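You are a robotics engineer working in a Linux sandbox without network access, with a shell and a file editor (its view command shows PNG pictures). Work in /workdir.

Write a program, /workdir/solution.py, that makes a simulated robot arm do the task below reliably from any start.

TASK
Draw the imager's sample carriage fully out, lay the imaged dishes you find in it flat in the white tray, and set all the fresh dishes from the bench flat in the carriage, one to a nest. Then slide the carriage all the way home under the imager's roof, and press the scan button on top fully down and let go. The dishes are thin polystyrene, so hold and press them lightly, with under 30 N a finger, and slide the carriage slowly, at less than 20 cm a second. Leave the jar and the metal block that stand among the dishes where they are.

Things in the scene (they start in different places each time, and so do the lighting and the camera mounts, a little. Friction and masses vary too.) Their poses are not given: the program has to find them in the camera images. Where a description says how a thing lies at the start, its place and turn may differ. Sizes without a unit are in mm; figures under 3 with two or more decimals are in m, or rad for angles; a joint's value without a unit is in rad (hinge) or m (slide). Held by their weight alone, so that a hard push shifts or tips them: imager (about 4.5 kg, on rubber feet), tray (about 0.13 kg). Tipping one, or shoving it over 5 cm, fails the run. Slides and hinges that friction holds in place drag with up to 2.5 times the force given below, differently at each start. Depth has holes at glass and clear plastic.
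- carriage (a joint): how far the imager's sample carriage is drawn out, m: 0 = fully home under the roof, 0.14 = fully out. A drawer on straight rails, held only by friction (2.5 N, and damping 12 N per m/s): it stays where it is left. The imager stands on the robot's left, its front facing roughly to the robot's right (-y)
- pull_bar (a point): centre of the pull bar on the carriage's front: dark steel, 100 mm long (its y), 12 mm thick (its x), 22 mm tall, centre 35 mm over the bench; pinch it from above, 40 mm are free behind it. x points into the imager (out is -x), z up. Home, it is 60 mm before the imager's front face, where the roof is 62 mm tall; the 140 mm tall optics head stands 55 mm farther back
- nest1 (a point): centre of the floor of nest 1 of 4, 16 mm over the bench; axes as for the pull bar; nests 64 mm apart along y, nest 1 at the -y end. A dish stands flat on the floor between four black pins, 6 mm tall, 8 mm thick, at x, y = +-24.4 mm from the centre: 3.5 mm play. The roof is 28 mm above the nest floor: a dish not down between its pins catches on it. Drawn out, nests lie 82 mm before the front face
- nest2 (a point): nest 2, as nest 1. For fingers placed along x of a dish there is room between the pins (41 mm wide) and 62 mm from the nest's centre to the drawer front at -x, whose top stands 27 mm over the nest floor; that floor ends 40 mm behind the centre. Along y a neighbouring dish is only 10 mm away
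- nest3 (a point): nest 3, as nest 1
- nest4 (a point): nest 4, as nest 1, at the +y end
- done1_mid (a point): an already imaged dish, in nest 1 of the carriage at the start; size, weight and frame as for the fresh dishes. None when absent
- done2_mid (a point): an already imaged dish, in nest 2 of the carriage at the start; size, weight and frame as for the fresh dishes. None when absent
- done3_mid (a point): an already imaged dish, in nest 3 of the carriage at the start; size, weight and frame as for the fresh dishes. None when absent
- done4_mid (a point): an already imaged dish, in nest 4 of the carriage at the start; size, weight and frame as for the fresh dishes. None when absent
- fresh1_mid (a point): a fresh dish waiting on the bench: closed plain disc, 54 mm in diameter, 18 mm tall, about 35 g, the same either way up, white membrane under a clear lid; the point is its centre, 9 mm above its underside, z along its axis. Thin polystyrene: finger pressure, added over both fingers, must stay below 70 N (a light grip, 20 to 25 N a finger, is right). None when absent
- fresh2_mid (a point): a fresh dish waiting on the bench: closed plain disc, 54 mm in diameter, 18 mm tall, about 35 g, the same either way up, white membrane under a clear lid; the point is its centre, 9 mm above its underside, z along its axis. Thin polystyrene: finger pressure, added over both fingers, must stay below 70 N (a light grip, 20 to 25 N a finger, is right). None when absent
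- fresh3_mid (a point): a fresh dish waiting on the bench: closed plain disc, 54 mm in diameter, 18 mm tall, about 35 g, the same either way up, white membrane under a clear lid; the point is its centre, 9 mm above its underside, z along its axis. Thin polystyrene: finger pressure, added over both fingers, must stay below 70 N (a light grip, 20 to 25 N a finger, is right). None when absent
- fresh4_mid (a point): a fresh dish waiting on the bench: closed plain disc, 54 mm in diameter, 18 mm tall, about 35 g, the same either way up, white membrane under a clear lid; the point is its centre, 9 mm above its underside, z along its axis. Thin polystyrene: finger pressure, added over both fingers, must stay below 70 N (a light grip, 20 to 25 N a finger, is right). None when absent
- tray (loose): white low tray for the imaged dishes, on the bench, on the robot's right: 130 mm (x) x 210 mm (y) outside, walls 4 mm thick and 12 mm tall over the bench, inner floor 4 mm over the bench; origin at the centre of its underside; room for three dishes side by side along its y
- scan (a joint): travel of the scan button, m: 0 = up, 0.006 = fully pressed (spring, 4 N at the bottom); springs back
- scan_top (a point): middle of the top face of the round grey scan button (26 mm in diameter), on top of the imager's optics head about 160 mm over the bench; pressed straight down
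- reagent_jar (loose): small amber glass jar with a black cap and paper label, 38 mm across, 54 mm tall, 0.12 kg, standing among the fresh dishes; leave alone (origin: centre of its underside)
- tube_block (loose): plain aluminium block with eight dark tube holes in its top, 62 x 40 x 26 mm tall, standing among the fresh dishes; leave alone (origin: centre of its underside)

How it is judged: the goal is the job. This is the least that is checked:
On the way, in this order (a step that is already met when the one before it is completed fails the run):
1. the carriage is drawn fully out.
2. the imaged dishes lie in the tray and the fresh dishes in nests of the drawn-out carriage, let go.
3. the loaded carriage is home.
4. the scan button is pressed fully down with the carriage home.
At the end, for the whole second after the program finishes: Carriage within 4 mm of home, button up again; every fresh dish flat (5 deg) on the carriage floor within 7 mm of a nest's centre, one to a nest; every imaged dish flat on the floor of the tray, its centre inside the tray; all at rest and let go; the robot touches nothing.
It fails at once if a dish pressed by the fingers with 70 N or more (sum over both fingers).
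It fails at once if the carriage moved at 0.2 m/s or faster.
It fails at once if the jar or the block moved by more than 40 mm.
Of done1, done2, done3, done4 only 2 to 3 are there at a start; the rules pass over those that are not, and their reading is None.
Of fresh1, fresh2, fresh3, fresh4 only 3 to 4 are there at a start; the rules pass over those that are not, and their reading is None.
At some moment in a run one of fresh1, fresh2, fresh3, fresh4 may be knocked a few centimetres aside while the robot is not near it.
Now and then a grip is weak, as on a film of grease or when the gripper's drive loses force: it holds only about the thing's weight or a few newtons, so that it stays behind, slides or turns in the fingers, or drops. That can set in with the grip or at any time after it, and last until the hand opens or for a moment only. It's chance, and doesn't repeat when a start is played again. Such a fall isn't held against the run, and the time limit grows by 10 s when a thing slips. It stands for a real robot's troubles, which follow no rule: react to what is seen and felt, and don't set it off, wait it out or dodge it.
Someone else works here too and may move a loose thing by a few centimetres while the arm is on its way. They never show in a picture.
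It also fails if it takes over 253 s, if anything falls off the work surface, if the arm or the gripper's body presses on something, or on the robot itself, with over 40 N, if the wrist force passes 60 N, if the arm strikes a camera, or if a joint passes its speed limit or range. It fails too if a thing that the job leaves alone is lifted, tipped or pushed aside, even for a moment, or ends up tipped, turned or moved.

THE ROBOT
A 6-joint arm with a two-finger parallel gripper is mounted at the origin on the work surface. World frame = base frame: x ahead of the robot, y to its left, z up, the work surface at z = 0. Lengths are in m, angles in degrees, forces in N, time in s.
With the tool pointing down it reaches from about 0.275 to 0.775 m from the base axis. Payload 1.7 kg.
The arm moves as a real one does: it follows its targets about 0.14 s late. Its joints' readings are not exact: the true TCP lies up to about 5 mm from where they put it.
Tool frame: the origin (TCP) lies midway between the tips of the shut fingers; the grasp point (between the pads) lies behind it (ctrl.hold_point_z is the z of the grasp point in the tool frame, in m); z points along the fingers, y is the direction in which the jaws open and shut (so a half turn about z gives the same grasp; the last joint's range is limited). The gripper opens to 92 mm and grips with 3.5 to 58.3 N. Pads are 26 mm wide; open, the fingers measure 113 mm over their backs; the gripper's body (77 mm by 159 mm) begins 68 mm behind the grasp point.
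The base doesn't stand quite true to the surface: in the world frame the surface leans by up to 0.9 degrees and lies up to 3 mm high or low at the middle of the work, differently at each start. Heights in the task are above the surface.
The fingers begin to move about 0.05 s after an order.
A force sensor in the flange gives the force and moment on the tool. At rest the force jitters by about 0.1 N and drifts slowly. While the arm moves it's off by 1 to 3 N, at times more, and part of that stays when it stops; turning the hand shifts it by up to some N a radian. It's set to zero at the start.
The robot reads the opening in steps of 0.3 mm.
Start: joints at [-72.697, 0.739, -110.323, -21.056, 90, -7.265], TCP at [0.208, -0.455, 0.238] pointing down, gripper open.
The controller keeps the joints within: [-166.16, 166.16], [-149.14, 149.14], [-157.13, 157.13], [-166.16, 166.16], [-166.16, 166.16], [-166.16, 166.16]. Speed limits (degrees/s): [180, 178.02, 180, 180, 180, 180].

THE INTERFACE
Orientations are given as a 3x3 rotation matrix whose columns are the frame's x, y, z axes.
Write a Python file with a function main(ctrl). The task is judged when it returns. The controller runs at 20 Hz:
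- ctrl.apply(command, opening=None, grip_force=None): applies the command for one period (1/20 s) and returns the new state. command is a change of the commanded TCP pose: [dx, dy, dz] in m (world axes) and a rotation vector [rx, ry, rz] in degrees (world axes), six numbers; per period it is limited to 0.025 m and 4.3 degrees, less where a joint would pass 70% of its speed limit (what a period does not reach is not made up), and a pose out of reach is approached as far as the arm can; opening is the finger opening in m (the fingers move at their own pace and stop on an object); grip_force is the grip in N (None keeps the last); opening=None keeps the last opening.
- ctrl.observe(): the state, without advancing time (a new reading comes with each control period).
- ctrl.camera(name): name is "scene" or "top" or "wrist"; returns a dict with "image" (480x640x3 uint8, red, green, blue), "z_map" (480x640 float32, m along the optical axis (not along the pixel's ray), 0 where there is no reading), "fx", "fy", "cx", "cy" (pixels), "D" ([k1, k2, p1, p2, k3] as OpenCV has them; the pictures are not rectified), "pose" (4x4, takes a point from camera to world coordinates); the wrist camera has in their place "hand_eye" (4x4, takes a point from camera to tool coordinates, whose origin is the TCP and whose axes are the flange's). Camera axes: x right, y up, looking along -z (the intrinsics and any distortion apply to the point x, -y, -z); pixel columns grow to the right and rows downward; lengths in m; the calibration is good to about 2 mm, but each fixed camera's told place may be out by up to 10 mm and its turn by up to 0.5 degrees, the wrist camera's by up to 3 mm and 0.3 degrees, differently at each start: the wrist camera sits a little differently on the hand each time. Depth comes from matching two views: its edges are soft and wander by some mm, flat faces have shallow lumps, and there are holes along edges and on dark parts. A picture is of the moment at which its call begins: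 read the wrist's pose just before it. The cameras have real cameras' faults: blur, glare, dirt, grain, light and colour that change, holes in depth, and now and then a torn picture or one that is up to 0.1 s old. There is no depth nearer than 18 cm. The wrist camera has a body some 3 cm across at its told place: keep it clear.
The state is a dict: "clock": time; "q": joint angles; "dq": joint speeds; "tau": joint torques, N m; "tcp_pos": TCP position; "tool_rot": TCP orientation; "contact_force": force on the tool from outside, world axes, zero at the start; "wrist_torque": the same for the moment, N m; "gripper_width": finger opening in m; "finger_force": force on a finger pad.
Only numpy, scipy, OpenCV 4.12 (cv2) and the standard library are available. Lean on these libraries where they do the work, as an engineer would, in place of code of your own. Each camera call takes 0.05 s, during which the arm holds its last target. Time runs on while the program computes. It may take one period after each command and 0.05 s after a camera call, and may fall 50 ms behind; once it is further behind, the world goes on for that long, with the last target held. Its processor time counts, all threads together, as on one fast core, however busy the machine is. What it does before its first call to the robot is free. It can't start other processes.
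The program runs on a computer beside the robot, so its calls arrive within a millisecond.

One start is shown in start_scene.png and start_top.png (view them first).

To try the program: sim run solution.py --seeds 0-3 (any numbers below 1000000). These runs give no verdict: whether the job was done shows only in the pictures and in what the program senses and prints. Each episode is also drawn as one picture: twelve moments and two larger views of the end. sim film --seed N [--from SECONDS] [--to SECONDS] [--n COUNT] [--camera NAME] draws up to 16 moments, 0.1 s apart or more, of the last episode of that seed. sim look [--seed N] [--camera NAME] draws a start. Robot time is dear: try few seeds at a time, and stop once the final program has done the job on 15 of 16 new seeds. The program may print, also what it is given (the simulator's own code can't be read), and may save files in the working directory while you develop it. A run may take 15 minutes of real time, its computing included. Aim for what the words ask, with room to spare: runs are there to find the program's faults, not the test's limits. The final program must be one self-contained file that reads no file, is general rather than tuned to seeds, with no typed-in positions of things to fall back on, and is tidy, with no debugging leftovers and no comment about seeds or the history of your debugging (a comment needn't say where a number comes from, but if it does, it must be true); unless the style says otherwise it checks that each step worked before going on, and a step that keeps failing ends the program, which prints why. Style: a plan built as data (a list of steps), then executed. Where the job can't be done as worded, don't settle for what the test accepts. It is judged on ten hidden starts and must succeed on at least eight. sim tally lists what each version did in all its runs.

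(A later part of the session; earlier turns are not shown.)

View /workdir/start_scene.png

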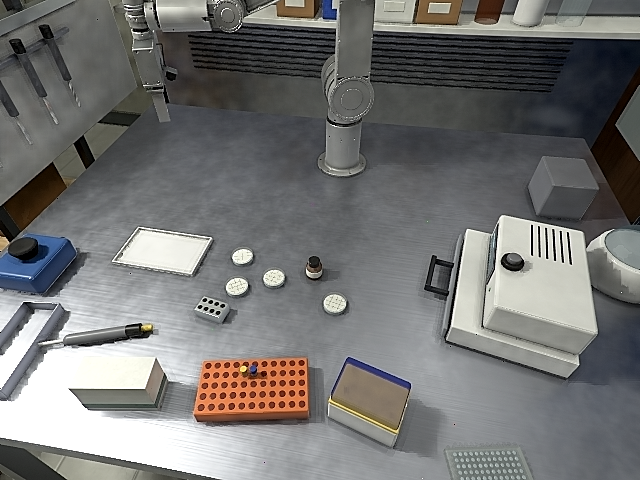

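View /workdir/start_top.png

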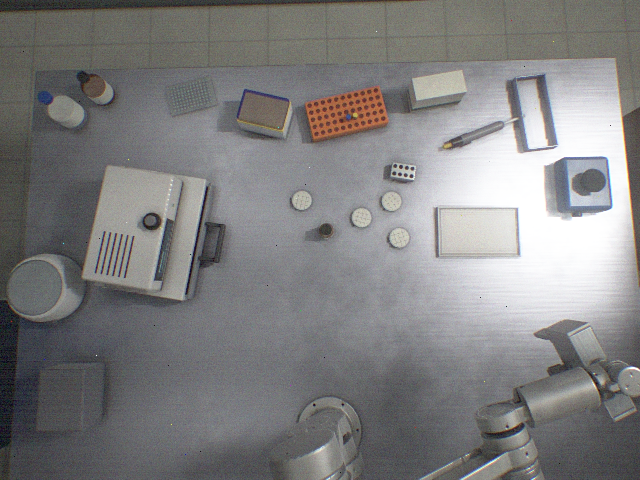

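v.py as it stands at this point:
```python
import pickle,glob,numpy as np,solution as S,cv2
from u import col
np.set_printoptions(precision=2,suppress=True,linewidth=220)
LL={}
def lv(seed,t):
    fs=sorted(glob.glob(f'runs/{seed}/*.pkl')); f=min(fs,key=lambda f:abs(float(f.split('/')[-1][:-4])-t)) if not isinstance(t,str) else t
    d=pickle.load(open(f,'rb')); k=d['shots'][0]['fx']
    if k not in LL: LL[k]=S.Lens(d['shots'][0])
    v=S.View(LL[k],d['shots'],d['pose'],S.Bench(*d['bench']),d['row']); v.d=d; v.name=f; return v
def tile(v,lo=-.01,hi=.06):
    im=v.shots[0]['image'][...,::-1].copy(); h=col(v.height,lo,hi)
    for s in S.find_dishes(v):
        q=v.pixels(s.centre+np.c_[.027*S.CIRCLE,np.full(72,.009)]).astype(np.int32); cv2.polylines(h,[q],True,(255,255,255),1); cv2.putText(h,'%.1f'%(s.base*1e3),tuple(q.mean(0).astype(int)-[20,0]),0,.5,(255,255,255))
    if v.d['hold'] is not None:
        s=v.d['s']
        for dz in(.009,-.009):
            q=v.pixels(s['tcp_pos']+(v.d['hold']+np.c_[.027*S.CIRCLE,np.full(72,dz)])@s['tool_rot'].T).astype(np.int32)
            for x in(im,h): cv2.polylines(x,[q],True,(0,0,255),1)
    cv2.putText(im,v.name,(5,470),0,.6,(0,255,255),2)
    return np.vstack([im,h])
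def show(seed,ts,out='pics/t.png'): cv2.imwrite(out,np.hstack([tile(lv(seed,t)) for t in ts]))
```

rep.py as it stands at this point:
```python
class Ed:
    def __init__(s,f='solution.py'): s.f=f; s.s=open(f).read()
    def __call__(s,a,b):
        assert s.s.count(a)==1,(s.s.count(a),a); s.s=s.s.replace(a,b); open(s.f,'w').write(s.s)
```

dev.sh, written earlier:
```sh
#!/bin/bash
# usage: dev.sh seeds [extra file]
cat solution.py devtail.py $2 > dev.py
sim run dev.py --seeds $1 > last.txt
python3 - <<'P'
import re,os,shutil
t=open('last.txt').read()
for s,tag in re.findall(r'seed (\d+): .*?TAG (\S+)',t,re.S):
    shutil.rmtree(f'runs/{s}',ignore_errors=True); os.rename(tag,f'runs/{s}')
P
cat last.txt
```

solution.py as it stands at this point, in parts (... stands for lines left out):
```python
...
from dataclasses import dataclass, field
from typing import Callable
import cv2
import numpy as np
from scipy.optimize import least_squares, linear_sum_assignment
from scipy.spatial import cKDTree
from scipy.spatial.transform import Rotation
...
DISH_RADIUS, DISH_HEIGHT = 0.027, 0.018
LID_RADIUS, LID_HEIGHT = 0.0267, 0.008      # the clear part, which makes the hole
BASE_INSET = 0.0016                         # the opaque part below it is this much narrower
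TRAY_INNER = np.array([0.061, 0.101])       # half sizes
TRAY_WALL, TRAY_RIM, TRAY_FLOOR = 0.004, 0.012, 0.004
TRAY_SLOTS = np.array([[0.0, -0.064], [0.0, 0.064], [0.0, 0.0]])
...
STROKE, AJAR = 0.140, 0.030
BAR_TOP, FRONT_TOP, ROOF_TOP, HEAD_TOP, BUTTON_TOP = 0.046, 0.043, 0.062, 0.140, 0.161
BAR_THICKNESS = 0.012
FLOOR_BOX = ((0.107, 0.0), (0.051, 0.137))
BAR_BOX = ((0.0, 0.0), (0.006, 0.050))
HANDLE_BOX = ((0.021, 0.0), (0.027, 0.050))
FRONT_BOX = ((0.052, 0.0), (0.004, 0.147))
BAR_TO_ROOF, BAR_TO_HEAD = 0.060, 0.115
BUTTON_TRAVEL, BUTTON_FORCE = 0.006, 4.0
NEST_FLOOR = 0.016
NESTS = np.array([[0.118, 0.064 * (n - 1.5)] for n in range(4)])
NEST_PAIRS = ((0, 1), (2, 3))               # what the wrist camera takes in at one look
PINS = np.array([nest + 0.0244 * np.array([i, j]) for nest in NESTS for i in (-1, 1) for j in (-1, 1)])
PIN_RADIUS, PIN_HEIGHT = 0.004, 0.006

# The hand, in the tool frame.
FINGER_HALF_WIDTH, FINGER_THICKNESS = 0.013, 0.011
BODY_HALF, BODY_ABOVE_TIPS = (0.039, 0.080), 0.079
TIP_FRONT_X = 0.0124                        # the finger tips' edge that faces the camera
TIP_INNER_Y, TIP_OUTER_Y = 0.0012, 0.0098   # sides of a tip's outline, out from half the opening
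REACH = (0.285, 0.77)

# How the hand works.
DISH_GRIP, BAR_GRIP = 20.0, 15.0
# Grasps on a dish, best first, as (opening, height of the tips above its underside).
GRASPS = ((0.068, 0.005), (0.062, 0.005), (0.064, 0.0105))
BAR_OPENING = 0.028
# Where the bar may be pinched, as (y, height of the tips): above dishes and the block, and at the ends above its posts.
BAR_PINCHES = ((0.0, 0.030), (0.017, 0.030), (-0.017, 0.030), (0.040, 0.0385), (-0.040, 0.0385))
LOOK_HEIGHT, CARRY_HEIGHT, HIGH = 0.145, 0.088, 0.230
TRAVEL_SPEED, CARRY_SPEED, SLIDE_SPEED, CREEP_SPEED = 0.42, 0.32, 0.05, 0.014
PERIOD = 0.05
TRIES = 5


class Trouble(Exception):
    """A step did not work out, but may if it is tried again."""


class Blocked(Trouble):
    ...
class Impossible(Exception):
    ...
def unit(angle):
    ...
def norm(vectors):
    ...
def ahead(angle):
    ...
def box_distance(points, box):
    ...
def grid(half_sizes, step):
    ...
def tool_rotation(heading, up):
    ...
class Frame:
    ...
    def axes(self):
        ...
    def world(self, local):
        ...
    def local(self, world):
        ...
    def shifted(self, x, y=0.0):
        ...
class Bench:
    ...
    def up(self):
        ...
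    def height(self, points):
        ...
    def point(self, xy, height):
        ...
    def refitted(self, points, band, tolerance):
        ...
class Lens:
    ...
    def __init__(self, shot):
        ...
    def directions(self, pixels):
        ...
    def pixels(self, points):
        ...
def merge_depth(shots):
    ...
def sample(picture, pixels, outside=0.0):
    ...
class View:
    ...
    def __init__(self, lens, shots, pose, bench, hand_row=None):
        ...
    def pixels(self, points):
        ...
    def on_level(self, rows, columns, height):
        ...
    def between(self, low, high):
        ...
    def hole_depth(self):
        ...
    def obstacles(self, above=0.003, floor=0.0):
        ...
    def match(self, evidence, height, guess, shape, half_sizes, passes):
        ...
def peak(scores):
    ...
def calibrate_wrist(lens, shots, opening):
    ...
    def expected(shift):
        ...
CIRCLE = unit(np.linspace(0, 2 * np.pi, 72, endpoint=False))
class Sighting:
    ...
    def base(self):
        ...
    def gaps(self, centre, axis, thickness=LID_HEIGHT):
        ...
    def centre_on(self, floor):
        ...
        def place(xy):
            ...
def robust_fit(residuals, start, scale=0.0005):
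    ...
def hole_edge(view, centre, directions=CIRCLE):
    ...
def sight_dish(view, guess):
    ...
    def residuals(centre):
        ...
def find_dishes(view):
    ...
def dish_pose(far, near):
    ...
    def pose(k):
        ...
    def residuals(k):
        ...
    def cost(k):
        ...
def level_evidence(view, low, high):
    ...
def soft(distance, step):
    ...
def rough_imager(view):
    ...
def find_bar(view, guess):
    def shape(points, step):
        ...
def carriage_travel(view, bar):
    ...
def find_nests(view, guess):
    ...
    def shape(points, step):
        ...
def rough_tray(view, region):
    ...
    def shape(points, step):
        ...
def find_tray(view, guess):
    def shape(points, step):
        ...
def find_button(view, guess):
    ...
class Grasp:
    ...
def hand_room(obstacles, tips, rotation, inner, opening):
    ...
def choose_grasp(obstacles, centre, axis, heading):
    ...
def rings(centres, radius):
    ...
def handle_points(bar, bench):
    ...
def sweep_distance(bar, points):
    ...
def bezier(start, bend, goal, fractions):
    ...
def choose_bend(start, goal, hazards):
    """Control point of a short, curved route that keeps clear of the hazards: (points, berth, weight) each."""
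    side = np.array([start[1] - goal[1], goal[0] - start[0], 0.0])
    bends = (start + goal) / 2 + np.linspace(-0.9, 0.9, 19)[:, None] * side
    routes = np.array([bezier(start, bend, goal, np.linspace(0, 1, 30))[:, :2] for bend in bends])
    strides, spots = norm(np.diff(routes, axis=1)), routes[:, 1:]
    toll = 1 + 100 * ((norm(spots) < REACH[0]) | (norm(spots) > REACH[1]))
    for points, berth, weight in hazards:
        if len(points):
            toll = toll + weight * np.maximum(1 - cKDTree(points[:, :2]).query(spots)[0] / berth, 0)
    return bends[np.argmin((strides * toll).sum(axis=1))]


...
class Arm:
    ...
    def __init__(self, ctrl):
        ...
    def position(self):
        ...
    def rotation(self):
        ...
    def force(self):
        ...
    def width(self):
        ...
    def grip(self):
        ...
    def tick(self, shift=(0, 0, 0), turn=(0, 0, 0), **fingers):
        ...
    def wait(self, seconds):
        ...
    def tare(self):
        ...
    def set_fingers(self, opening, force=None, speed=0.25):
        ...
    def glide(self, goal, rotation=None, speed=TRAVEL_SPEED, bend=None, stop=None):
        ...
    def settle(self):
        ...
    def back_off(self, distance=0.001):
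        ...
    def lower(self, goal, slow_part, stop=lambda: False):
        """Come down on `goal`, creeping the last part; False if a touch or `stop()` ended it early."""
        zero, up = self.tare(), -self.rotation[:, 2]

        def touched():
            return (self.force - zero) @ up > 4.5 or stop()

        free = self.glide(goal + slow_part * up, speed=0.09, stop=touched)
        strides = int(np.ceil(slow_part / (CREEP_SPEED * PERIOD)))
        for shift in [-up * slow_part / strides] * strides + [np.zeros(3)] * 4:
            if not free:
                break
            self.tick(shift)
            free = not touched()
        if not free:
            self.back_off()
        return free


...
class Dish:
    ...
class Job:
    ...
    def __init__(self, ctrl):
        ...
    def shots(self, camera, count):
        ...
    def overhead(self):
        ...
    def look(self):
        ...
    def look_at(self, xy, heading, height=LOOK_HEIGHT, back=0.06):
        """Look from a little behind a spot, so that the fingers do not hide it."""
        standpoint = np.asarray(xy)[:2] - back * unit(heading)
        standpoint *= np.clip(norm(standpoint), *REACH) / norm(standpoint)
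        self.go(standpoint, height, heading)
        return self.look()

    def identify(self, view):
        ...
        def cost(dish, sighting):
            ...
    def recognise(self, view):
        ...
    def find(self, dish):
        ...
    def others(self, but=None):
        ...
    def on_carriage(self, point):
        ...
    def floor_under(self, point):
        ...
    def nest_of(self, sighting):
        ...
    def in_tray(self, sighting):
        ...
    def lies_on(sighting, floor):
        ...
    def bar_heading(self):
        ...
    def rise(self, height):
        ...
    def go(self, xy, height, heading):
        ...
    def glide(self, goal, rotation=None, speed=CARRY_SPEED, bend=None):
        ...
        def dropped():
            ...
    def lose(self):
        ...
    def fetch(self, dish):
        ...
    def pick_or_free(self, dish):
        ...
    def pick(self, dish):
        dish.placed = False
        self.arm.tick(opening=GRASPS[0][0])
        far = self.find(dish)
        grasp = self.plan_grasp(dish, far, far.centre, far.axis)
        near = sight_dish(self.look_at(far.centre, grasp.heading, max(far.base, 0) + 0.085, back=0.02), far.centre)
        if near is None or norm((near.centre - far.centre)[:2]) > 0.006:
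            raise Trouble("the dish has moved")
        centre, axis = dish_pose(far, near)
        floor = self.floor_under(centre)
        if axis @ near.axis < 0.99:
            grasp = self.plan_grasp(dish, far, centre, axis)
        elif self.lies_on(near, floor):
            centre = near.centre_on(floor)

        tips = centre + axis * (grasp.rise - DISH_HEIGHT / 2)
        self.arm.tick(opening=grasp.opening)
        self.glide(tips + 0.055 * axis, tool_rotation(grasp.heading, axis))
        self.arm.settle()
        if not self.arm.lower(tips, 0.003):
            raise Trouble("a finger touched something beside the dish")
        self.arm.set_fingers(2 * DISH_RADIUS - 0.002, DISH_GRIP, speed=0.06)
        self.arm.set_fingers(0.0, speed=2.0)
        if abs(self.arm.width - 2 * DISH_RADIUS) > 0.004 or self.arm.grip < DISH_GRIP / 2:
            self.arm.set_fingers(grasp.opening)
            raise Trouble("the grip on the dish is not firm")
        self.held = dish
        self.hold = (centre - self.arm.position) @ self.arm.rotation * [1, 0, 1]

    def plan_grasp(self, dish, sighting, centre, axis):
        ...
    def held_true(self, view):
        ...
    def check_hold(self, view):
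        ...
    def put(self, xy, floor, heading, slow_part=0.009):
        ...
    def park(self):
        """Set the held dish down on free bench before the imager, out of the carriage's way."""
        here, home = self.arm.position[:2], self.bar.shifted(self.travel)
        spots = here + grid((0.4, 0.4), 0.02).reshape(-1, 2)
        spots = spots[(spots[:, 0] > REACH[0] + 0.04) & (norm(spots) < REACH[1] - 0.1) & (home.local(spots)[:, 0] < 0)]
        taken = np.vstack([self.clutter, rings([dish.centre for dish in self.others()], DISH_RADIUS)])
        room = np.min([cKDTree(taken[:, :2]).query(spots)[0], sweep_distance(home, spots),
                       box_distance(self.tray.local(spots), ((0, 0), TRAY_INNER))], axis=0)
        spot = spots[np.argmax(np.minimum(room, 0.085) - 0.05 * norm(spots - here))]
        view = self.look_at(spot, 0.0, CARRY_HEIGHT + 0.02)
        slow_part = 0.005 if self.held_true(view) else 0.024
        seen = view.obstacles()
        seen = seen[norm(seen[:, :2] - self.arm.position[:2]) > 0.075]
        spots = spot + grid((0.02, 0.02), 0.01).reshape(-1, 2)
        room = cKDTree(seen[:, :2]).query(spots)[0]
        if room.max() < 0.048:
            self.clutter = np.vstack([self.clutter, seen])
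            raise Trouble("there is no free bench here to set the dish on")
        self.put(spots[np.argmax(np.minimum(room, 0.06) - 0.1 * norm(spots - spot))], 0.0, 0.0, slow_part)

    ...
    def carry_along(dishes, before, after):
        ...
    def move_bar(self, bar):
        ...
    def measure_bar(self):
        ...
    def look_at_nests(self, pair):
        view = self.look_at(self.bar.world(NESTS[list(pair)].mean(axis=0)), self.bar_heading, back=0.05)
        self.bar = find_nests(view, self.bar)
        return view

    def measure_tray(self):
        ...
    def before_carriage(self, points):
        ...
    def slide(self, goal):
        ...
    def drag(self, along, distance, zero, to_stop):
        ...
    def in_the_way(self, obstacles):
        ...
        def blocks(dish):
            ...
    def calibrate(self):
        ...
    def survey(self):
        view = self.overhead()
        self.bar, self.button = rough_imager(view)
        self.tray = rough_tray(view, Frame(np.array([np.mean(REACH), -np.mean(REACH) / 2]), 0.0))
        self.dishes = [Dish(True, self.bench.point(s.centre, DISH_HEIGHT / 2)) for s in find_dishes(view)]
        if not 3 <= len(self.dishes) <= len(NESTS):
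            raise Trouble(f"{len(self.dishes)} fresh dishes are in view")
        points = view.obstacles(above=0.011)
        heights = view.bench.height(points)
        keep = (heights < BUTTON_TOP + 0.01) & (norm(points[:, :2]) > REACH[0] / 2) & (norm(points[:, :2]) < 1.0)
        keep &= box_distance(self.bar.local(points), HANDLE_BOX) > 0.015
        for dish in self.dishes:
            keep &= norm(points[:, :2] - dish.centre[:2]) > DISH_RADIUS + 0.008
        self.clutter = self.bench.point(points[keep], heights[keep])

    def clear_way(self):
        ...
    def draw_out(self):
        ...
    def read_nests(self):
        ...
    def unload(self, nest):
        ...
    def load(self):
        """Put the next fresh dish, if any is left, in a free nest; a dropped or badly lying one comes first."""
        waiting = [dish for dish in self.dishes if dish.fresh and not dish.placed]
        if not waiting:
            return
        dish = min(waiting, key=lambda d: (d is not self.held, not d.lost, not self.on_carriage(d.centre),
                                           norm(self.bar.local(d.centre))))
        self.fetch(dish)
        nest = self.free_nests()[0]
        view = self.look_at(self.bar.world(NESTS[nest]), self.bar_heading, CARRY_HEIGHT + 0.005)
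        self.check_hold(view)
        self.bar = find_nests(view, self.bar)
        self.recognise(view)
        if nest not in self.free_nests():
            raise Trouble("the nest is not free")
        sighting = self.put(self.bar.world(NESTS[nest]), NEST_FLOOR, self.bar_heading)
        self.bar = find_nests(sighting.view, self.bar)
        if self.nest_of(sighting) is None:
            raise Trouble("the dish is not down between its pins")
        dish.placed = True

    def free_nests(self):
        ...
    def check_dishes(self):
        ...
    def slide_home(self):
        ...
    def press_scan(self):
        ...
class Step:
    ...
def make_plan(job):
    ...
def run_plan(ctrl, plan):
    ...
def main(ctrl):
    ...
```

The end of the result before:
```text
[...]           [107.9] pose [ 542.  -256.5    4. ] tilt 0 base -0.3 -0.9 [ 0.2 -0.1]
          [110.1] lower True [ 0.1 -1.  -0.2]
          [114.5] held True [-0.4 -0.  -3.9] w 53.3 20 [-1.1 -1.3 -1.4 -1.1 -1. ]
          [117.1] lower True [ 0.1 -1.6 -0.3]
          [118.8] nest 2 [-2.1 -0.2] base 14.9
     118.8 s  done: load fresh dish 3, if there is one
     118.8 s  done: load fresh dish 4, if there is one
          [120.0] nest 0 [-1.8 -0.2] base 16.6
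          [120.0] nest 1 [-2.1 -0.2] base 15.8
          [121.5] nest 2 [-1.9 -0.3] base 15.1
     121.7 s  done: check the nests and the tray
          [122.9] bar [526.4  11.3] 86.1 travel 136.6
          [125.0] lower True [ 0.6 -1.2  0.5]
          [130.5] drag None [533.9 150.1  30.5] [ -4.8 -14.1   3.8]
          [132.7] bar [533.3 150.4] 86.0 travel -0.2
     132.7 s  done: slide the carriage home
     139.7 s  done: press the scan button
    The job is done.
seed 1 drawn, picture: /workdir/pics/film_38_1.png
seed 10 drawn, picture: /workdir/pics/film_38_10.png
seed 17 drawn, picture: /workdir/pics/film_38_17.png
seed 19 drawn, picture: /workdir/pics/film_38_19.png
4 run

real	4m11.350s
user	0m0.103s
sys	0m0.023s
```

```bash
cd /workdir; python3 - <<'E'
from v import *
l=[x for x in pickle.load(open('runs/17/log.pk','rb')) if 54.5<x['clock']<59.2]
for x in l[::3]: print(round(x['clock'],2),x['tcp_pos']*1e3,round(S.norm(x['tcp_pos'][:2]),3),(x['cmd']-x['tcp_pos'])*1e3,x['q'].round(0))
E
```

View /workdir/pics/film_38_10.png

```text
54.55 [497.47 128.17  21.93] 0.514 [ 0.15  0.3  -0.41] [   7.   32. -121.  -63.   91.   11.]
54.7 [497.06 128.11  22.08] 0.513 [ 0.62  0.19 13.24] [   7.   32. -121.  -63.   91.   11.]
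54.85 [495.52 127.93  36.37] 0.512 [ 2.28  0.03 28.99] [   7.   29. -121.  -59.   91.   11.]
55.0 [496.52 128.07  66.04] 0.513 [ 1.37 -0.36 20.83] [   7.   24. -120.  -54.   91.   11.]
55.15 [498.44 128.33  86.27] 0.515 [-2.86 -1.53  2.33] [   7.   21. -120.  -51.   91.   11.]
55.3 [494.35 127.72  88.54] 0.511 [-10.64  -5.57   0.55] [   7.   20. -121.  -51.   91.   11.]
55.45 [478.7  122.1   87.12] 0.494 [-15.72  -8.69   2.86] [   7.   18. -124.  -51.   91.   10.]
55.6 [457.32 112.61  88.41] 0.471 [-21.76 -12.18   2.83] [   6.   15. -128.  -53.   91.    9.]
55.75 [429.36  98.88  89.72] 0.441 [-25.05 -15.79   3.12] [   4.   10. -134.  -54.   91.    8.]
55.9 [398.06  80.77  91.43] 0.406 [-25.63 -19.47   3.3 ] [   2.    4. -141.  -54.   91.    5.]
56.05 [367.65  58.28  94.38] 0.372 [-24.56 -23.12   2.47] [  -1.   -2. -147.  -54.   91.    2.]
56.2 [339.17  31.53  96.62] 0.341 [-20.09 -26.58   2.52] [  -6.  -10. -152.  -52.   91.   -3.]
56.35 [316.96   0.99  99.33] 0.317 [-14.48 -29.76   2.18] [ -12.  -17. -156.  -48.   91.   -9.]
56.5 [305.94 -33.31 104.77] 0.308 [-11.5  -31.83  -0.84] [ -18.  -22. -157.  -45.   91.  -16.]
56.65 [299.05 -69.24 106.96] 0.307 [ -3.98 -33.77  -0.68] [ -25.  -23. -157.  -43.   90.  -23.]
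56.8 [ 300.36 -106.4   109.86] 0.319 [  3.09 -34.61  -1.34] [ -31.  -20. -155.  -44.   90.  -29.]
56.95 [ 309.37 -143.77  112.02] 0.341 [  8.42 -33.8   -1.45] [ -36.  -14. -151.  -45.   90.  -34.]
57.1 [ 323.9  -179.56  113.81] 0.37 [ 11.73 -31.48  -1.45] [ -39.   -8. -145.  -47.   90.  -37.]
57.25 [ 341.8  -212.39  115.59] 0.402 [ 12.36 -27.42  -1.73] [ -41.   -2. -139.  -47.   90.  -39.]
57.4 [ 360.74 -241.    117.83] 0.434 [  9.88 -21.44  -2.83] [ -42.    4. -134.  -47.   90.  -41.]
57.55 [ 376.53 -262.63  118.8 ] 0.459 [  6.09 -15.09  -3.04] [ -43.    8. -129.  -46.   90.  -41.]
57.7 [ 387.66 -276.79  119.4 ] 0.476 [ 0.77 -8.04 -3.29] [ -43.   10. -125.  -45.   90.  -42.]
57.85 [ 392.45 -283.42  119.52] 0.484 [-3.61 -1.9  -3.39] [ -43.   11. -124.  -45.   90.  -42.]
58.0 [ 392.85 -284.82  119.52] 0.485 [-4.02 -0.49 -3.39] [ -44.   12. -124.  -44.   90.  -42.]
58.15 [ 392.29 -285.94  119.3 ] 0.485 [-3.46  0.63 -3.17] [ -44.   12. -124.  -44.   90.  -42.]
58.3 [ 389.57 -286.8   116.93] 0.484 [-0.74  1.49 -0.8 ] [ -44.   12. -124.  -45.   90.  -42.]
58.45 [ 389.1  -286.59  116.22] 0.483 [-0.27  1.27 -0.09] [ -44.   12. -124.  -45.   90.  -42.]
58.75 [ 389.28 -286.59  116.23] 0.483 [ 0.55  2.27 -0.94] [ -44.   12. -124.  -46.   90.  -42.]
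58.9 [ 389.6  -286.62  115.  ] 0.484 [ 3.18  5.2  -2.15] [ -44.   12. -124.  -46.   90.  -40.]
59.05 [ 392.27 -284.08  112.28] 0.484 [ 5.21  7.29 -3.34] [ -44.   13. -124.  -46.   90.  -35.]
```

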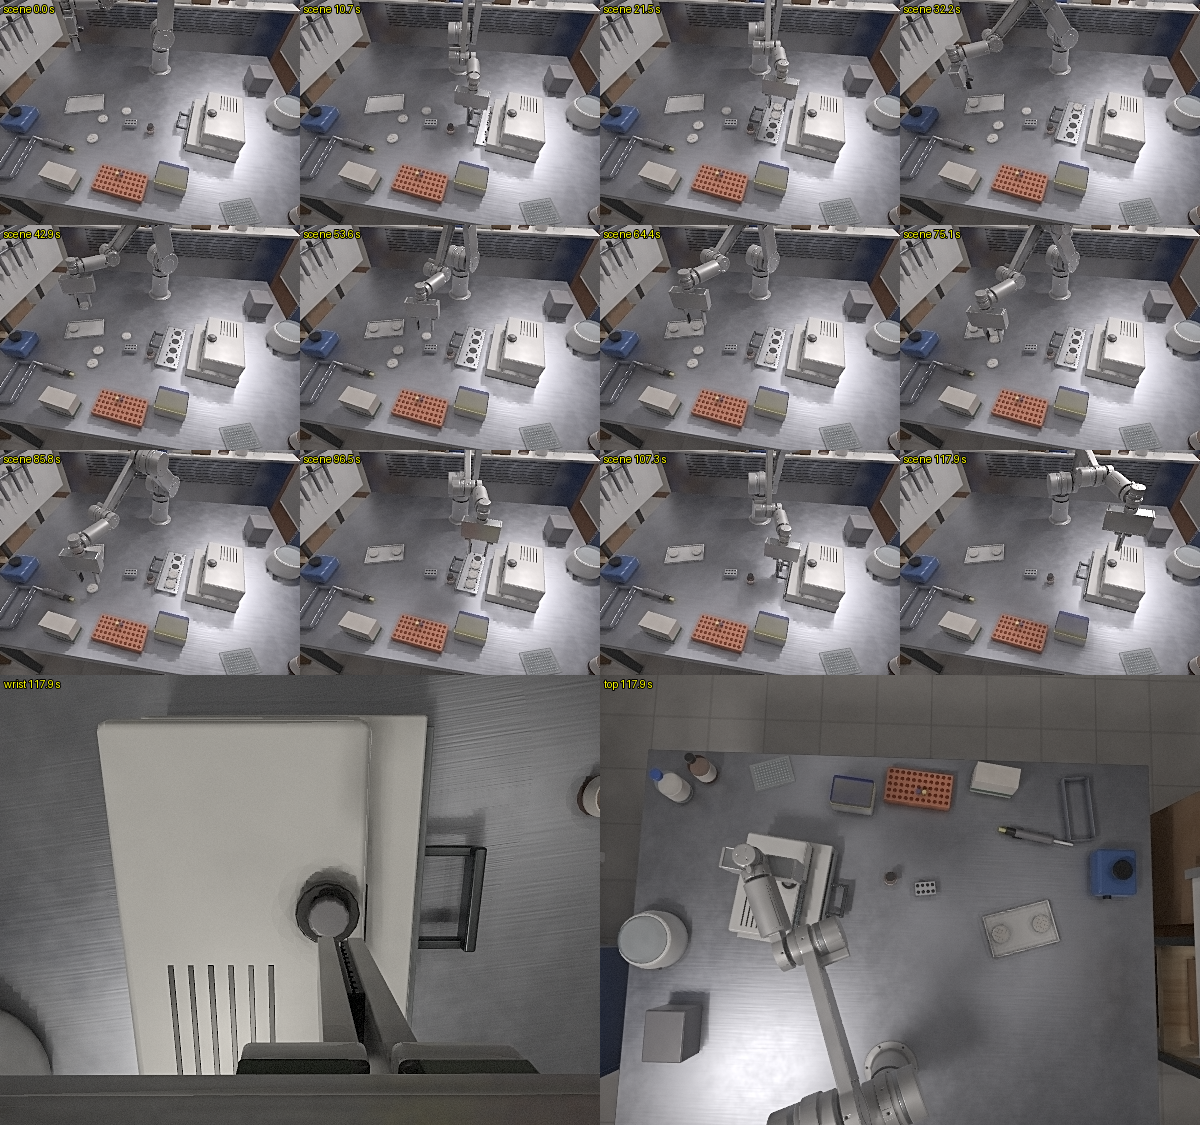

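```bash
cd /workdir; python3 - <<'E'
from rep import Ed
rep=Ed()
rep("REACH = (0.285, 0.77)","REACH = (0.335, 0.77)                       # pointing down, near the bench\nINNER_REACH_HIGH = 0.28                     # from LOOK_HEIGHT up\nHAND_LENGTH = 0.22")
rep("(norm(spots) < REACH[0]) |","(norm(spots) < REACH[0] + 0.01) |")
rep('''        standpoint *= np.clip(norm(standpoint), *REACH) / norm(standpoint)
''','''        if norm(standpoint) < REACH[0] - 0.01:
            height = max(height, LOOK_HEIGHT)
        standpoint *= np.clip(norm(standpoint), INNER_REACH_HIGH, REACH[1]) / norm(standpoint)
''')
rep('''        tips = centre + axis * (grasp.rise''','''        # Close to the base, the arm only reaches with the hand leaning outward.
        axis = axis + np.append(centre[:2], 0) * np.clip(REACH[0] / norm(centre[:2]) - 1, 0, 0.2) / HAND_LENGTH
        axis /= norm(axis)
        tips = centre + axis * (grasp.rise''')
rep("(spots[:, 0] > REACH[0] + 0.04)","(spots[:, 0] > REACH[0] + 0.02)")
rep("Frame(np.array([np.mean(REACH), -np.mean(REACH) / 2]), 0.0)","Frame(np.mean(REACH) * unit(-np.pi / 6), 0.0)")
rep('''        strides = int(np.ceil(slow_part / (CREEP_SPEED * PERIOD)))
        for shift in [-up * slow_part / strides] * strides + [np.zeros(3)] * 4:
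            if not free:
                break
            self.tick(shift)
            free = not touched()
''','''        heights = np.concatenate([np.full(LAG + 1, slow_part), np.arange(slow_part, 0, -CREEP_SPEED * PERIOD), np.zeros(LAG + 3)])
        for due, last, new in zip(heights, heights[LAG - 1:], heights[LAG:]):
            if not free:
                break
            error = goal + due * up - self.position
            self.tick((new - last) * up + np.clip(0.12 * error, -0.0003, 0.0003))
            free = not touched()
''')
rep("PERIOD = 0.05\n","PERIOD, LAG = 0.05, 3                       # the arm follows its target LAG periods late\n")
s=rep.s.replace("self.bar = find_nests(view, self.bar)","self.move_bar(find_nests(view, self.bar))").replace("self.bar = find_nests(sighting.view, self.bar)","self.move_bar(find_nests(sighting.view, self.bar))")
open('solution.py','w').write(s)
E
cat > inj.py <<'E'

def inject(ctrl,say):
    """Development only: let go of carried dishes at random moments."""
    rng=np.random.default_rng(int(abs(ctrl.camera('top')['pose'][0,3])*1e6))
    st=dict(n=0,at=None,left=3,open=0)
    pick,tick=Job.pick,Arm.tick
    def pick2(j,d):
        pick(j,d); st['job']=j
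        st['at']=ctrl.observe()['clock']+rng.choice([rng.uniform(.2,.8),rng.uniform(.8,2.5),rng.uniform(.8,2.5),rng.uniform(2.5,6)]) if st['left'] and rng.random()<.55 else None
    def tick2(a,*x,**k):
        if st['at'] and ctrl.observe()['clock']>st['at']:
            st['at']=None
            if st['job'].held: st['left']-=1; st['open']=5; say('INJECT DROP',st['job'].held.fresh,a.position*1e3,st['job'].bar.local(a.position)*1e3)
        if st['open']:
            st['open']-=1; k['opening']=.058 if st['open'] else 0.
        tick(a,*x,**k)
    Job.pick,Arm.tick=pick2,tick2
E
time ./dev.sh 2,3,5,7 inj.py | grep -v 'lower True\|held True\|done: empty\|done: load' 
```

```text
seed 2: ran (121.66 s, 0.66 s of it while the program computed)
  peaks (forces smoothed over 0.04 s; joint_speed as a share of its limit): {'wrist_N': 15.68, 'joint_speed': 0.42}; upsets: ['fresh1 was moved 19 mm at 26.2 s', 'fresh4 knocked at 49.8 s']
  printed:
    TAG runs/0.3512_0.0080
       0.5 s  done: calibrate the wrist camera
       0.7 s  done: survey the bench
          [6.7] bar [415.7 241.1] 79.8 travel 0.1
       6.7 s  done: clear the carriage's way
          [7.5] bar [415.4 240.9] 79.9 travel -0.1
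          [14.6] drag None [392.9 103.7  26.5] [ 6.3 12.4 -4. ]
          [16.9] bar [392.8 103.7] 80.0 travel 139.0
      16.9 s  done: draw the carriage out
      19.3 s  done: find the imaged dishes
          [20.1] grasp -10 open 68 rise 5.0 room 7.0
          [21.0] pose [505.5 204.6  23.5] tilt 0 base 17.0 16.4 [-0.2 -0.4]
          [33.7] tray True [ -0.2 -64.5] base 5.7
          [36.7] grasp -10 open 68 rise 5.0 room 7.4
          [37.7] pose [379.1 224.   22.7] tilt 0 base 16.3 15.4 [ 0.1 -0.4]
      41.0 s  try 1 to empty nest 3 into the tray failed: the grip on the dish is not firm
          [42.6] grasp -10 open 68 rise 5.0 room 7.1
          [43.6] pose [379.2 224.2  23.3] tilt 0 base 15.9 15.9 [-0.2 -0.6]
          [48.0] INJECT DROP False [389.  137.7  90.4] [33.9  8.7]
      49.0 s  try 2 to empty nest 3 into the tray failed: the dish slipped out of the fingers
          [55.5] bar [392.8 103.6] 79.9 travel 139.1
          [62.1] drag None [410.1 211.7  26.8] [ 0.8 -3.9  0.6]
          [64.3] bar [410.5 211.9] 79.8 travel 29.4
      64.3 s  try 3 to empty nest 3 into the tray failed: the dish is not to be seen
          [67.8] bar [410.6 211.8] 79.9 travel 29.4
          [68.3] bar [410.4 211.9] 79.9 travel 29.3
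          [74.9] drag None [392.6 103.7  26.5] [ 2.2 13.5 -9.7]
          [77.1] bar [392.5 103.7] 80.1 travel 139.0
          [83.5] bar [392.9 103.7] 79.8 travel 138.9
          [90.1] drag None [410.2 211.6  26.8] [ 0.8 -4.   0.6]
          [92.2] bar [410.4 211.8] 80.0 travel 29.5
      92.2 s  try 4 to empty nest 3 into the tray failed: the dish is not to be seen
          [95.7] bar [410.5 211.9] 79.8 travel 29.4
          [96.3] bar [410.5 211.8] 79.9 travel 29.5
          [102.8] drag None [392.6 103.7  26.5] [ 1.8 12.  -7.5]
          [105.0] bar [392.6 103.7] 80.0 travel 138.9
          [111.5] bar [393.  103.6] 80.0 travel 139.0
          [118.1] drag None [410.4 211.6  26.8] [-0.2 -4.1  0.5]
          [120.3] bar [410.5 211.9] 79.8 travel 29.4
     120.3 s  try 5 to empty nest 3 into the tray failed: the dish is not to be seen
    Stopped: could not empty nest 3 into the tray in 5 tries.
seed 3: ran (134.24 s, 0.84 s of it while the program computed)
  peaks (forces smoothed over 0.04 s; joint_speed as a share of its limit): {'wrist_N': 15.42, 'joint_speed': 0.51}; upsets: ['fresh1 was moved 25 mm at 2.1 s', 'fresh3 knocked at 31.0 s']
  printed:
    TAG runs/0.3482_-0.0008
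       0.5 s  done: calibrate the wrist camera
       0.7 s  done: survey the bench
          [6.0] bar [493.5 266.1] 91.0 travel -0.1
       6.1 s  done: clear the carriage's way
          [6.8] bar [493.1 266.1] 91.5 travel -0.1
          [14.1] drag None [497.9 125.8  27.3] [ 2.8 14.3 -2.5]
          [16.3] bar [498. 127.] 91.2 travel 139.0
      16.3 s  done: draw the carriage out
      18.9 s  done: find the imaged dishes
          [19.6] grasp 2 open 68 rise 5.0 room 7.5
          [20.5] pose [590.4 245.8  23. ] tilt 0 base 15.4 14.7 [-0.1 -0.1]
          [33.8] tray True [  1.2 -64.2] base 4.3
          [37.1] grasp 2 open 68 rise 5.0 room 7.6
          [38.1] pose [461.5 242.3  20.6] tilt 0 base 14.5 13.7 [-0.  -0.1]
          [42.2] INJECT DROP False [448.1 217.1  86.6] [92.  46.5]
      43.1 s  try 1 to empty nest 3 into the tray failed: the dish slipped out of the fingers
          [44.4] grasp 69 open 68 rise 5.0 room 4.9
          [46.4] pose [437.7 212.9  26. ] tilt 13 base 19.9 14.6 [1.3 1. ]
          [46.4] grasp -88 open 64 rise 10.5 room 15.9
          [56.0] INJECT DROP False [ 396.5 -380.7  115.6] [-504.1  114.6]
      57.0 s  try 2 to empty nest 3 into the tray failed: the dish slipped out of the fingers
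          [58.1] grasp -75 open 68 rise 5.0 room 14.1
          [60.2] pose [ 403.8 -391.4   12.1] tilt 14 base 8.3 9.4 [-0.4  0.9]
          [60.2] grasp -7 open 68 rise 5.0 room 14.5
          [71.9] tray True [ 1.1 63.9] base 3.5
          [74.6] grasp -52 open 68 rise 5.0 room 14.1
          [76.3] pose [514.6  11.9   7.4] tilt 0 base 0.6 0.7 [-0.7  0.8]
          [86.5] nest 0 [-0.5  0.5] base 15.9
          [87.9] grasp 0 open 68 rise 5.0 room 18.7
          [88.9] pose [628.9  56.2   7.4] tilt 0 base -0.3 -0.8 [-0.3  0.1]
          [96.9] INJECT DROP True [526.2 244.1  23. ] [117.6 -32.2]
          [99.0] nest 1 [-0.  -0.2] base 14.8
          [100.6] grasp 0 open 68 rise 5.0 room 100.0
          [101.6] pose [527.4 -44.4   5.1] tilt 0 base -1.1 -1.5 [0.  0.1]
          [111.5] nest 2 [-0.1 -0.4] base 14.3
          [112.7] nest 1 [ 0.  -0.3] base 14.9
          [112.7] nest 0 [-0.3  0.4] base 15.6
          [114.2] nest 2 [-0.2 -0.3] base 13.9
     114.3 s  done: check the nests and the tray
          [115.6] bar [497.9 127. ] 91.2 travel 139.1
          [122.9] drag None [493.4 265.2  27.6] [ -5.4 -13.3   5.4]
          [125.0] bar [493.4 266.2] 91.5 travel -0.1
     125.0 s  done: slide the carriage home
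     132.9 s  done: press the scan button
    The job is done.
seed 5: ran (124.49 s, 0.79 s of it while the program computed)
  peaks (forces smoothed over 0.04 s; joint_speed as a share of its limit): {'wrist_N': 14.3, 'joint_speed': 0.4}; upsets: ['fresh4 knocked at 52.2 s']
  printed:
    TAG runs/0.3521_0.0005
       0.5 s  done: calibrate the wrist camera
       0.7 s  done: survey the bench
          [6.2] bar [512.  269.6] 84.5 travel 0.1
       6.2 s  done: clear the carriage's way
          [6.9] bar [512.8 269.7] 84.6 travel -0.1
          [14.2] drag None [501.  130.7  28. ] [ 5.2 13.  -3.4]
          [16.3] bar [500.9 130.9] 84.2 travel 139.1
      16.3 s  done: draw the carriage out
      18.7 s  done: find the imaged dishes
          [19.5] grasp -6 open 68 rise 5.0 room 7.8
          [20.4] pose [606.3 238.3  23.6] tilt 0 base 16.1 15.2 [-0.2 -0.4]
          [30.9] lower False [ 0.3 -0.3  4.4]
          [32.5] tray True [  0.  -64.5] base 4.6
          [35.3] grasp -6 open 68 rise 5.0 room 7.3
          [36.3] pose [414.3 255.1  24. ] tilt 0 base 15.5 14.7 [ 0.1 -0.3]
          [40.6] INJECT DROP False [381.5 195.8  90. ] [ 52.6 123.2]
      41.5 s  try 1 to empty nest 4 into the tray failed: the dish slipped out of the fingers
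          [42.8] grasp 75 open 68 rise 5.0 room 16.8
          [44.9] pose [367.9 161.    7.9] tilt 0 base -0.5 -0.6 [1.1 0.3]
          [50.5] INJECT DROP False [ 458.8 -209.6  113.8] [-343.1    6. ]
      51.7 s  try 2 to empty nest 4 into the tray failed: the dish slipped out of the fingers
          [57.8] bar [501.  130.8] 84.1 travel 139.2
          [64.5] drag None [510.4 239.8  29.1] [-0.9 -5.2  0.4]
          [66.6] bar [510.  240.3] 84.1 travel 29.3
      66.6 s  try 3 to empty nest 4 into the tray failed: the dish is not to be seen
          [70.0] bar [510.2 240.3] 84.2 travel 29.3
          [70.5] bar [510.4 240.3] 84.1 travel 29.2
          [77.2] drag None [501.  130.6  28. ] [ 5.5 13.6 -3.2]
          [79.4] bar [500.7 130.9] 84.1 travel 139.0
          [86.1] bar [500.9 130.9] 84.1 travel 139.1
          [92.7] drag None [510.3 239.7  29.1] [-0.6 -4.9 -0.1]
          [94.9] bar [510.1 240.2] 84.1 travel 29.5
      94.9 s  try 4 to empty nest 4 into the tray failed: the dish is not to be seen
          [98.2] bar [510.  240.2] 84.1 travel 29.4
          [98.8] bar [510.1 240.2] 84.1 travel 29.3
          [105.5] drag None [500.8 130.7  28. ] [ 5.8 13.6 -3.3]
          [107.6] bar [500.8 130.9] 84.2 travel 139.0
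          [114.3] bar [500.9 130.9] 84.2 travel 139.0
          [121.0] drag None [510.2 239.7  29.1] [-1.1 -4.8  0.2]
          [123.1] bar [509.9 240.2] 84.1 travel 29.5
     123.1 s  try 5 to empty nest 4 into the tray failed: the dish is not to be seen
    Stopped: could not empty nest 4 into the tray in 5 tries.
seed 7: ran (169.27 s, 1.07 s of it while the program computed)
  peaks (forces smoothed over 0.04 s; joint_speed as a share of its limit): {'wrist_N': 16.83, 'joint_speed': 0.45}; upsets: ['fresh2 knocked at 28.1 s']
  printed:
    TAG runs/0.3267_-0.0206
       0.5 s  done: calibrate the wrist camera
       0.7 s  done: survey the bench
          [6.1] bar [476.4 263.9] 83.2 travel 0.1
       6.1 s  done: clear the carriage's way
          [6.8] bar [476.2 263.9] 83.5 travel -0.1
          [14.1] drag None [461.  125.1  29.1] [ 5.2 13.6 -4.5]
          [16.3] bar [461.1 125.6] 83.2 travel 139.0
      16.3 s  done: draw the carriage out
      18.7 s  done: find the imaged dishes
          [19.4] grasp -6 open 68 rise 5.0 room 7.0
          [20.4] pose [567.9 231.2  26.8] tilt 0 base 17.5 16.4 [-0.2 -0.1]
          [33.3] tray True [  0.5 -64.5] base 5.9
          [36.4] grasp -6 open 68 rise 5.0 room 7.5
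          [37.4] pose [505.8 239.6  25.2] tilt 0 base 16.5 14.9 [ 0. -0.]
          [50.2] tray True [ 0.4 63.8] base 4.6
          [53.1] grasp -6 open 68 rise 5.0 room 7.3
          [54.1] pose [377.6 254.   26.8] tilt 0 base 18.1 16.9 [-0.1 -0.1]
          [59.5] INJECT DROP False [406.  -98.1 106.9] [-227.4   29.9]
      60.4 s  try 1 to empty nest 4 into the tray failed: the dish slipped out of the fingers
          [65.2] grasp 0 open 68 rise 5.0 room 38.2
          [66.3] pose [ 352.8 -169.2    5.6] tilt 0 base 0.1 0.5 [0.3 0. ]
          [77.3] tray True [ 0.2 -0.1] base 4.9
          [80.3] grasp 0 open 68 rise 5.0 room 19.0
          [81.3] pose [522.9   4.8   8.9] tilt 0 base 1.3 0.9 [-0.3  0. ]
          [90.9] nest 0 [0.4 0.3] base 16.5
          [92.5] grasp 0 open 68 rise 5.0 room 38.9
          [93.5] pose [653.2 -60.    7.5] tilt 0 base 1.1 0.1 [-0.2  0.1]
          [103.7] nest 1 [0.2 0.7] base 16.4
          [105.6] grasp 8 open 68 rise 5.0 room 14.8
          [106.6] pose [ 585.4 -135.7    7.2] tilt 0 base 2.0 1.0 [-0.3  0.1]
          [114.0] INJECT DROP True [443.6 244.9  67.4] [118.1  30.1]
          [114.7] lower False [ 1.4 -0.4 11.8]
     115.2 s  try 1 to load fresh dish 3, if there is one failed: the dish slipped out of the fingers
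          [116.7] grasp -7 open 68 rise 5.0 room 5.6
          [117.7] pose [444.2 248.2  26.7] tilt 0 base 16.6 16.4 [-0.3 -0.1]
          [124.9] lower False [-0.2 -0.2 -0.3]
          [126.5] nest 2 [-0.6  0.4] base 17.4
          [128.6] grasp 0 open 68 rise 5.0 room 38.8
          [129.7] pose [ 425.  -167.3    6.9] tilt 0 base 2.2 1.6 [-0.1  0.1]
          [133.6] INJECT DROP True [ 423.4 -162.    83.8] [-288.8    3.7]
     134.5 s  try 1 to load fresh dish 4, if there is one failed: the dish slipped out of the fingers
          [135.9] grasp 0 open 68 rise 5.0 room 46.1
          [137.0] pose [ 416.5 -145.7    6.7] tilt 0 base 1.6 1.0 [-0.6 -0.4]
          [147.6] nest 3 [-0.   0.9] base 17.3
          [148.8] nest 0 [ 0.5 -0. ] base 15.8
          [148.8] nest 1 [0.2 0.5] base 15.9
          [150.2] nest 2 [-0.8  0.1] base 17.5
          [150.2] nest 3 [-0.6  1. ] base 17.7
     150.4 s  done: check the nests and the tray
          [151.7] bar [461.2 125.5] 83.4 travel 139.0
          [158.9] drag None [476.8 263.6  30.5] [ -7.4 -13.4   7.1]
          [161.0] bar [476.3 263.9] 83.1 travel -0.0
     161.0 s  done: slide the carriage home
     167.9 s  done: press the scan button
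    The job is done.
seed 2 drawn, picture: /workdir/pics/film_42_2.png
seed 3 drawn, picture: /workdir/pics/film_42_3.png
seed 5 drawn, picture: /workdir/pics/film_42_5.png
seed 7 drawn, picture: /workdir/pics/film_42_7.png
4 run

real	5m27.652s
user	0m0.089s
sys	0m0.012s
```

```bash
cd /workdir; ls runs/2 | tr '\n' ' '; ls runs/5 | tr '\n' ' '; python3 -c "
from v import *
cv2.imwrite('pics/t.png',np.hstack([tile(lv(2,50)),tile(lv(5,52.6)),tile(lv(5,55.5))]))"; sim film --seed 5 --from 50.4 --to 52.0 --n 12 --camera wrist
```

View /workdir/pics/t.png

```text
000.6.pkl 004.2.pkl 005.5.pkl 006.7.pkl 007.4.pkl 016.9.pkl 018.1.pkl 019.3.pkl 020.1.pkl 021.0.pkl 027.8.pkl 033.7.pkl 036.7.pkl 037.7.pkl 042.6.pkl 043.6.pkl 050.3.pkl 052.7.pkl 055.5.pkl 064.3.pkl 065.4.pkl 066.8.pkl 067.8.pkl 068.3.pkl 077.1.pkl 078.3.pkl 080.7.pkl 083.5.pkl 092.2.pkl 093.4.pkl 094.7.pkl 095.7.pkl 096.3.pkl 105.0.pkl 106.3.pkl 108.7.pkl 111.5.pkl 120.3.pkl log.pk 000.6.pkl 003.7.pkl 005.0.pkl 006.2.pkl 006.9.pkl 016.3.pkl 017.5.pkl 018.7.pkl 019.5.pkl 020.4.pkl 026.8.pkl 032.5.pkl 035.3.pkl 036.3.pkl 042.8.pkl 044.9.pkl 051.2.pkl 052.9.pkl 054.8.pkl 057.8.pkl 066.6.pkl 067.7.pkl 068.9.pkl 070.0.pkl 070.5.pkl 079.4.pkl 081.2.pkl 083.1.pkl 086.0.pkl 094.8.pkl 095.9.pkl 097.1.pkl 098.2.pkl 098.7.pkl 107.6.pkl 109.5.pkl 111.3.pkl 114.3.pkl 123.1.pkl log.pk picture: /workdir/pics/part_1_5.png
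```

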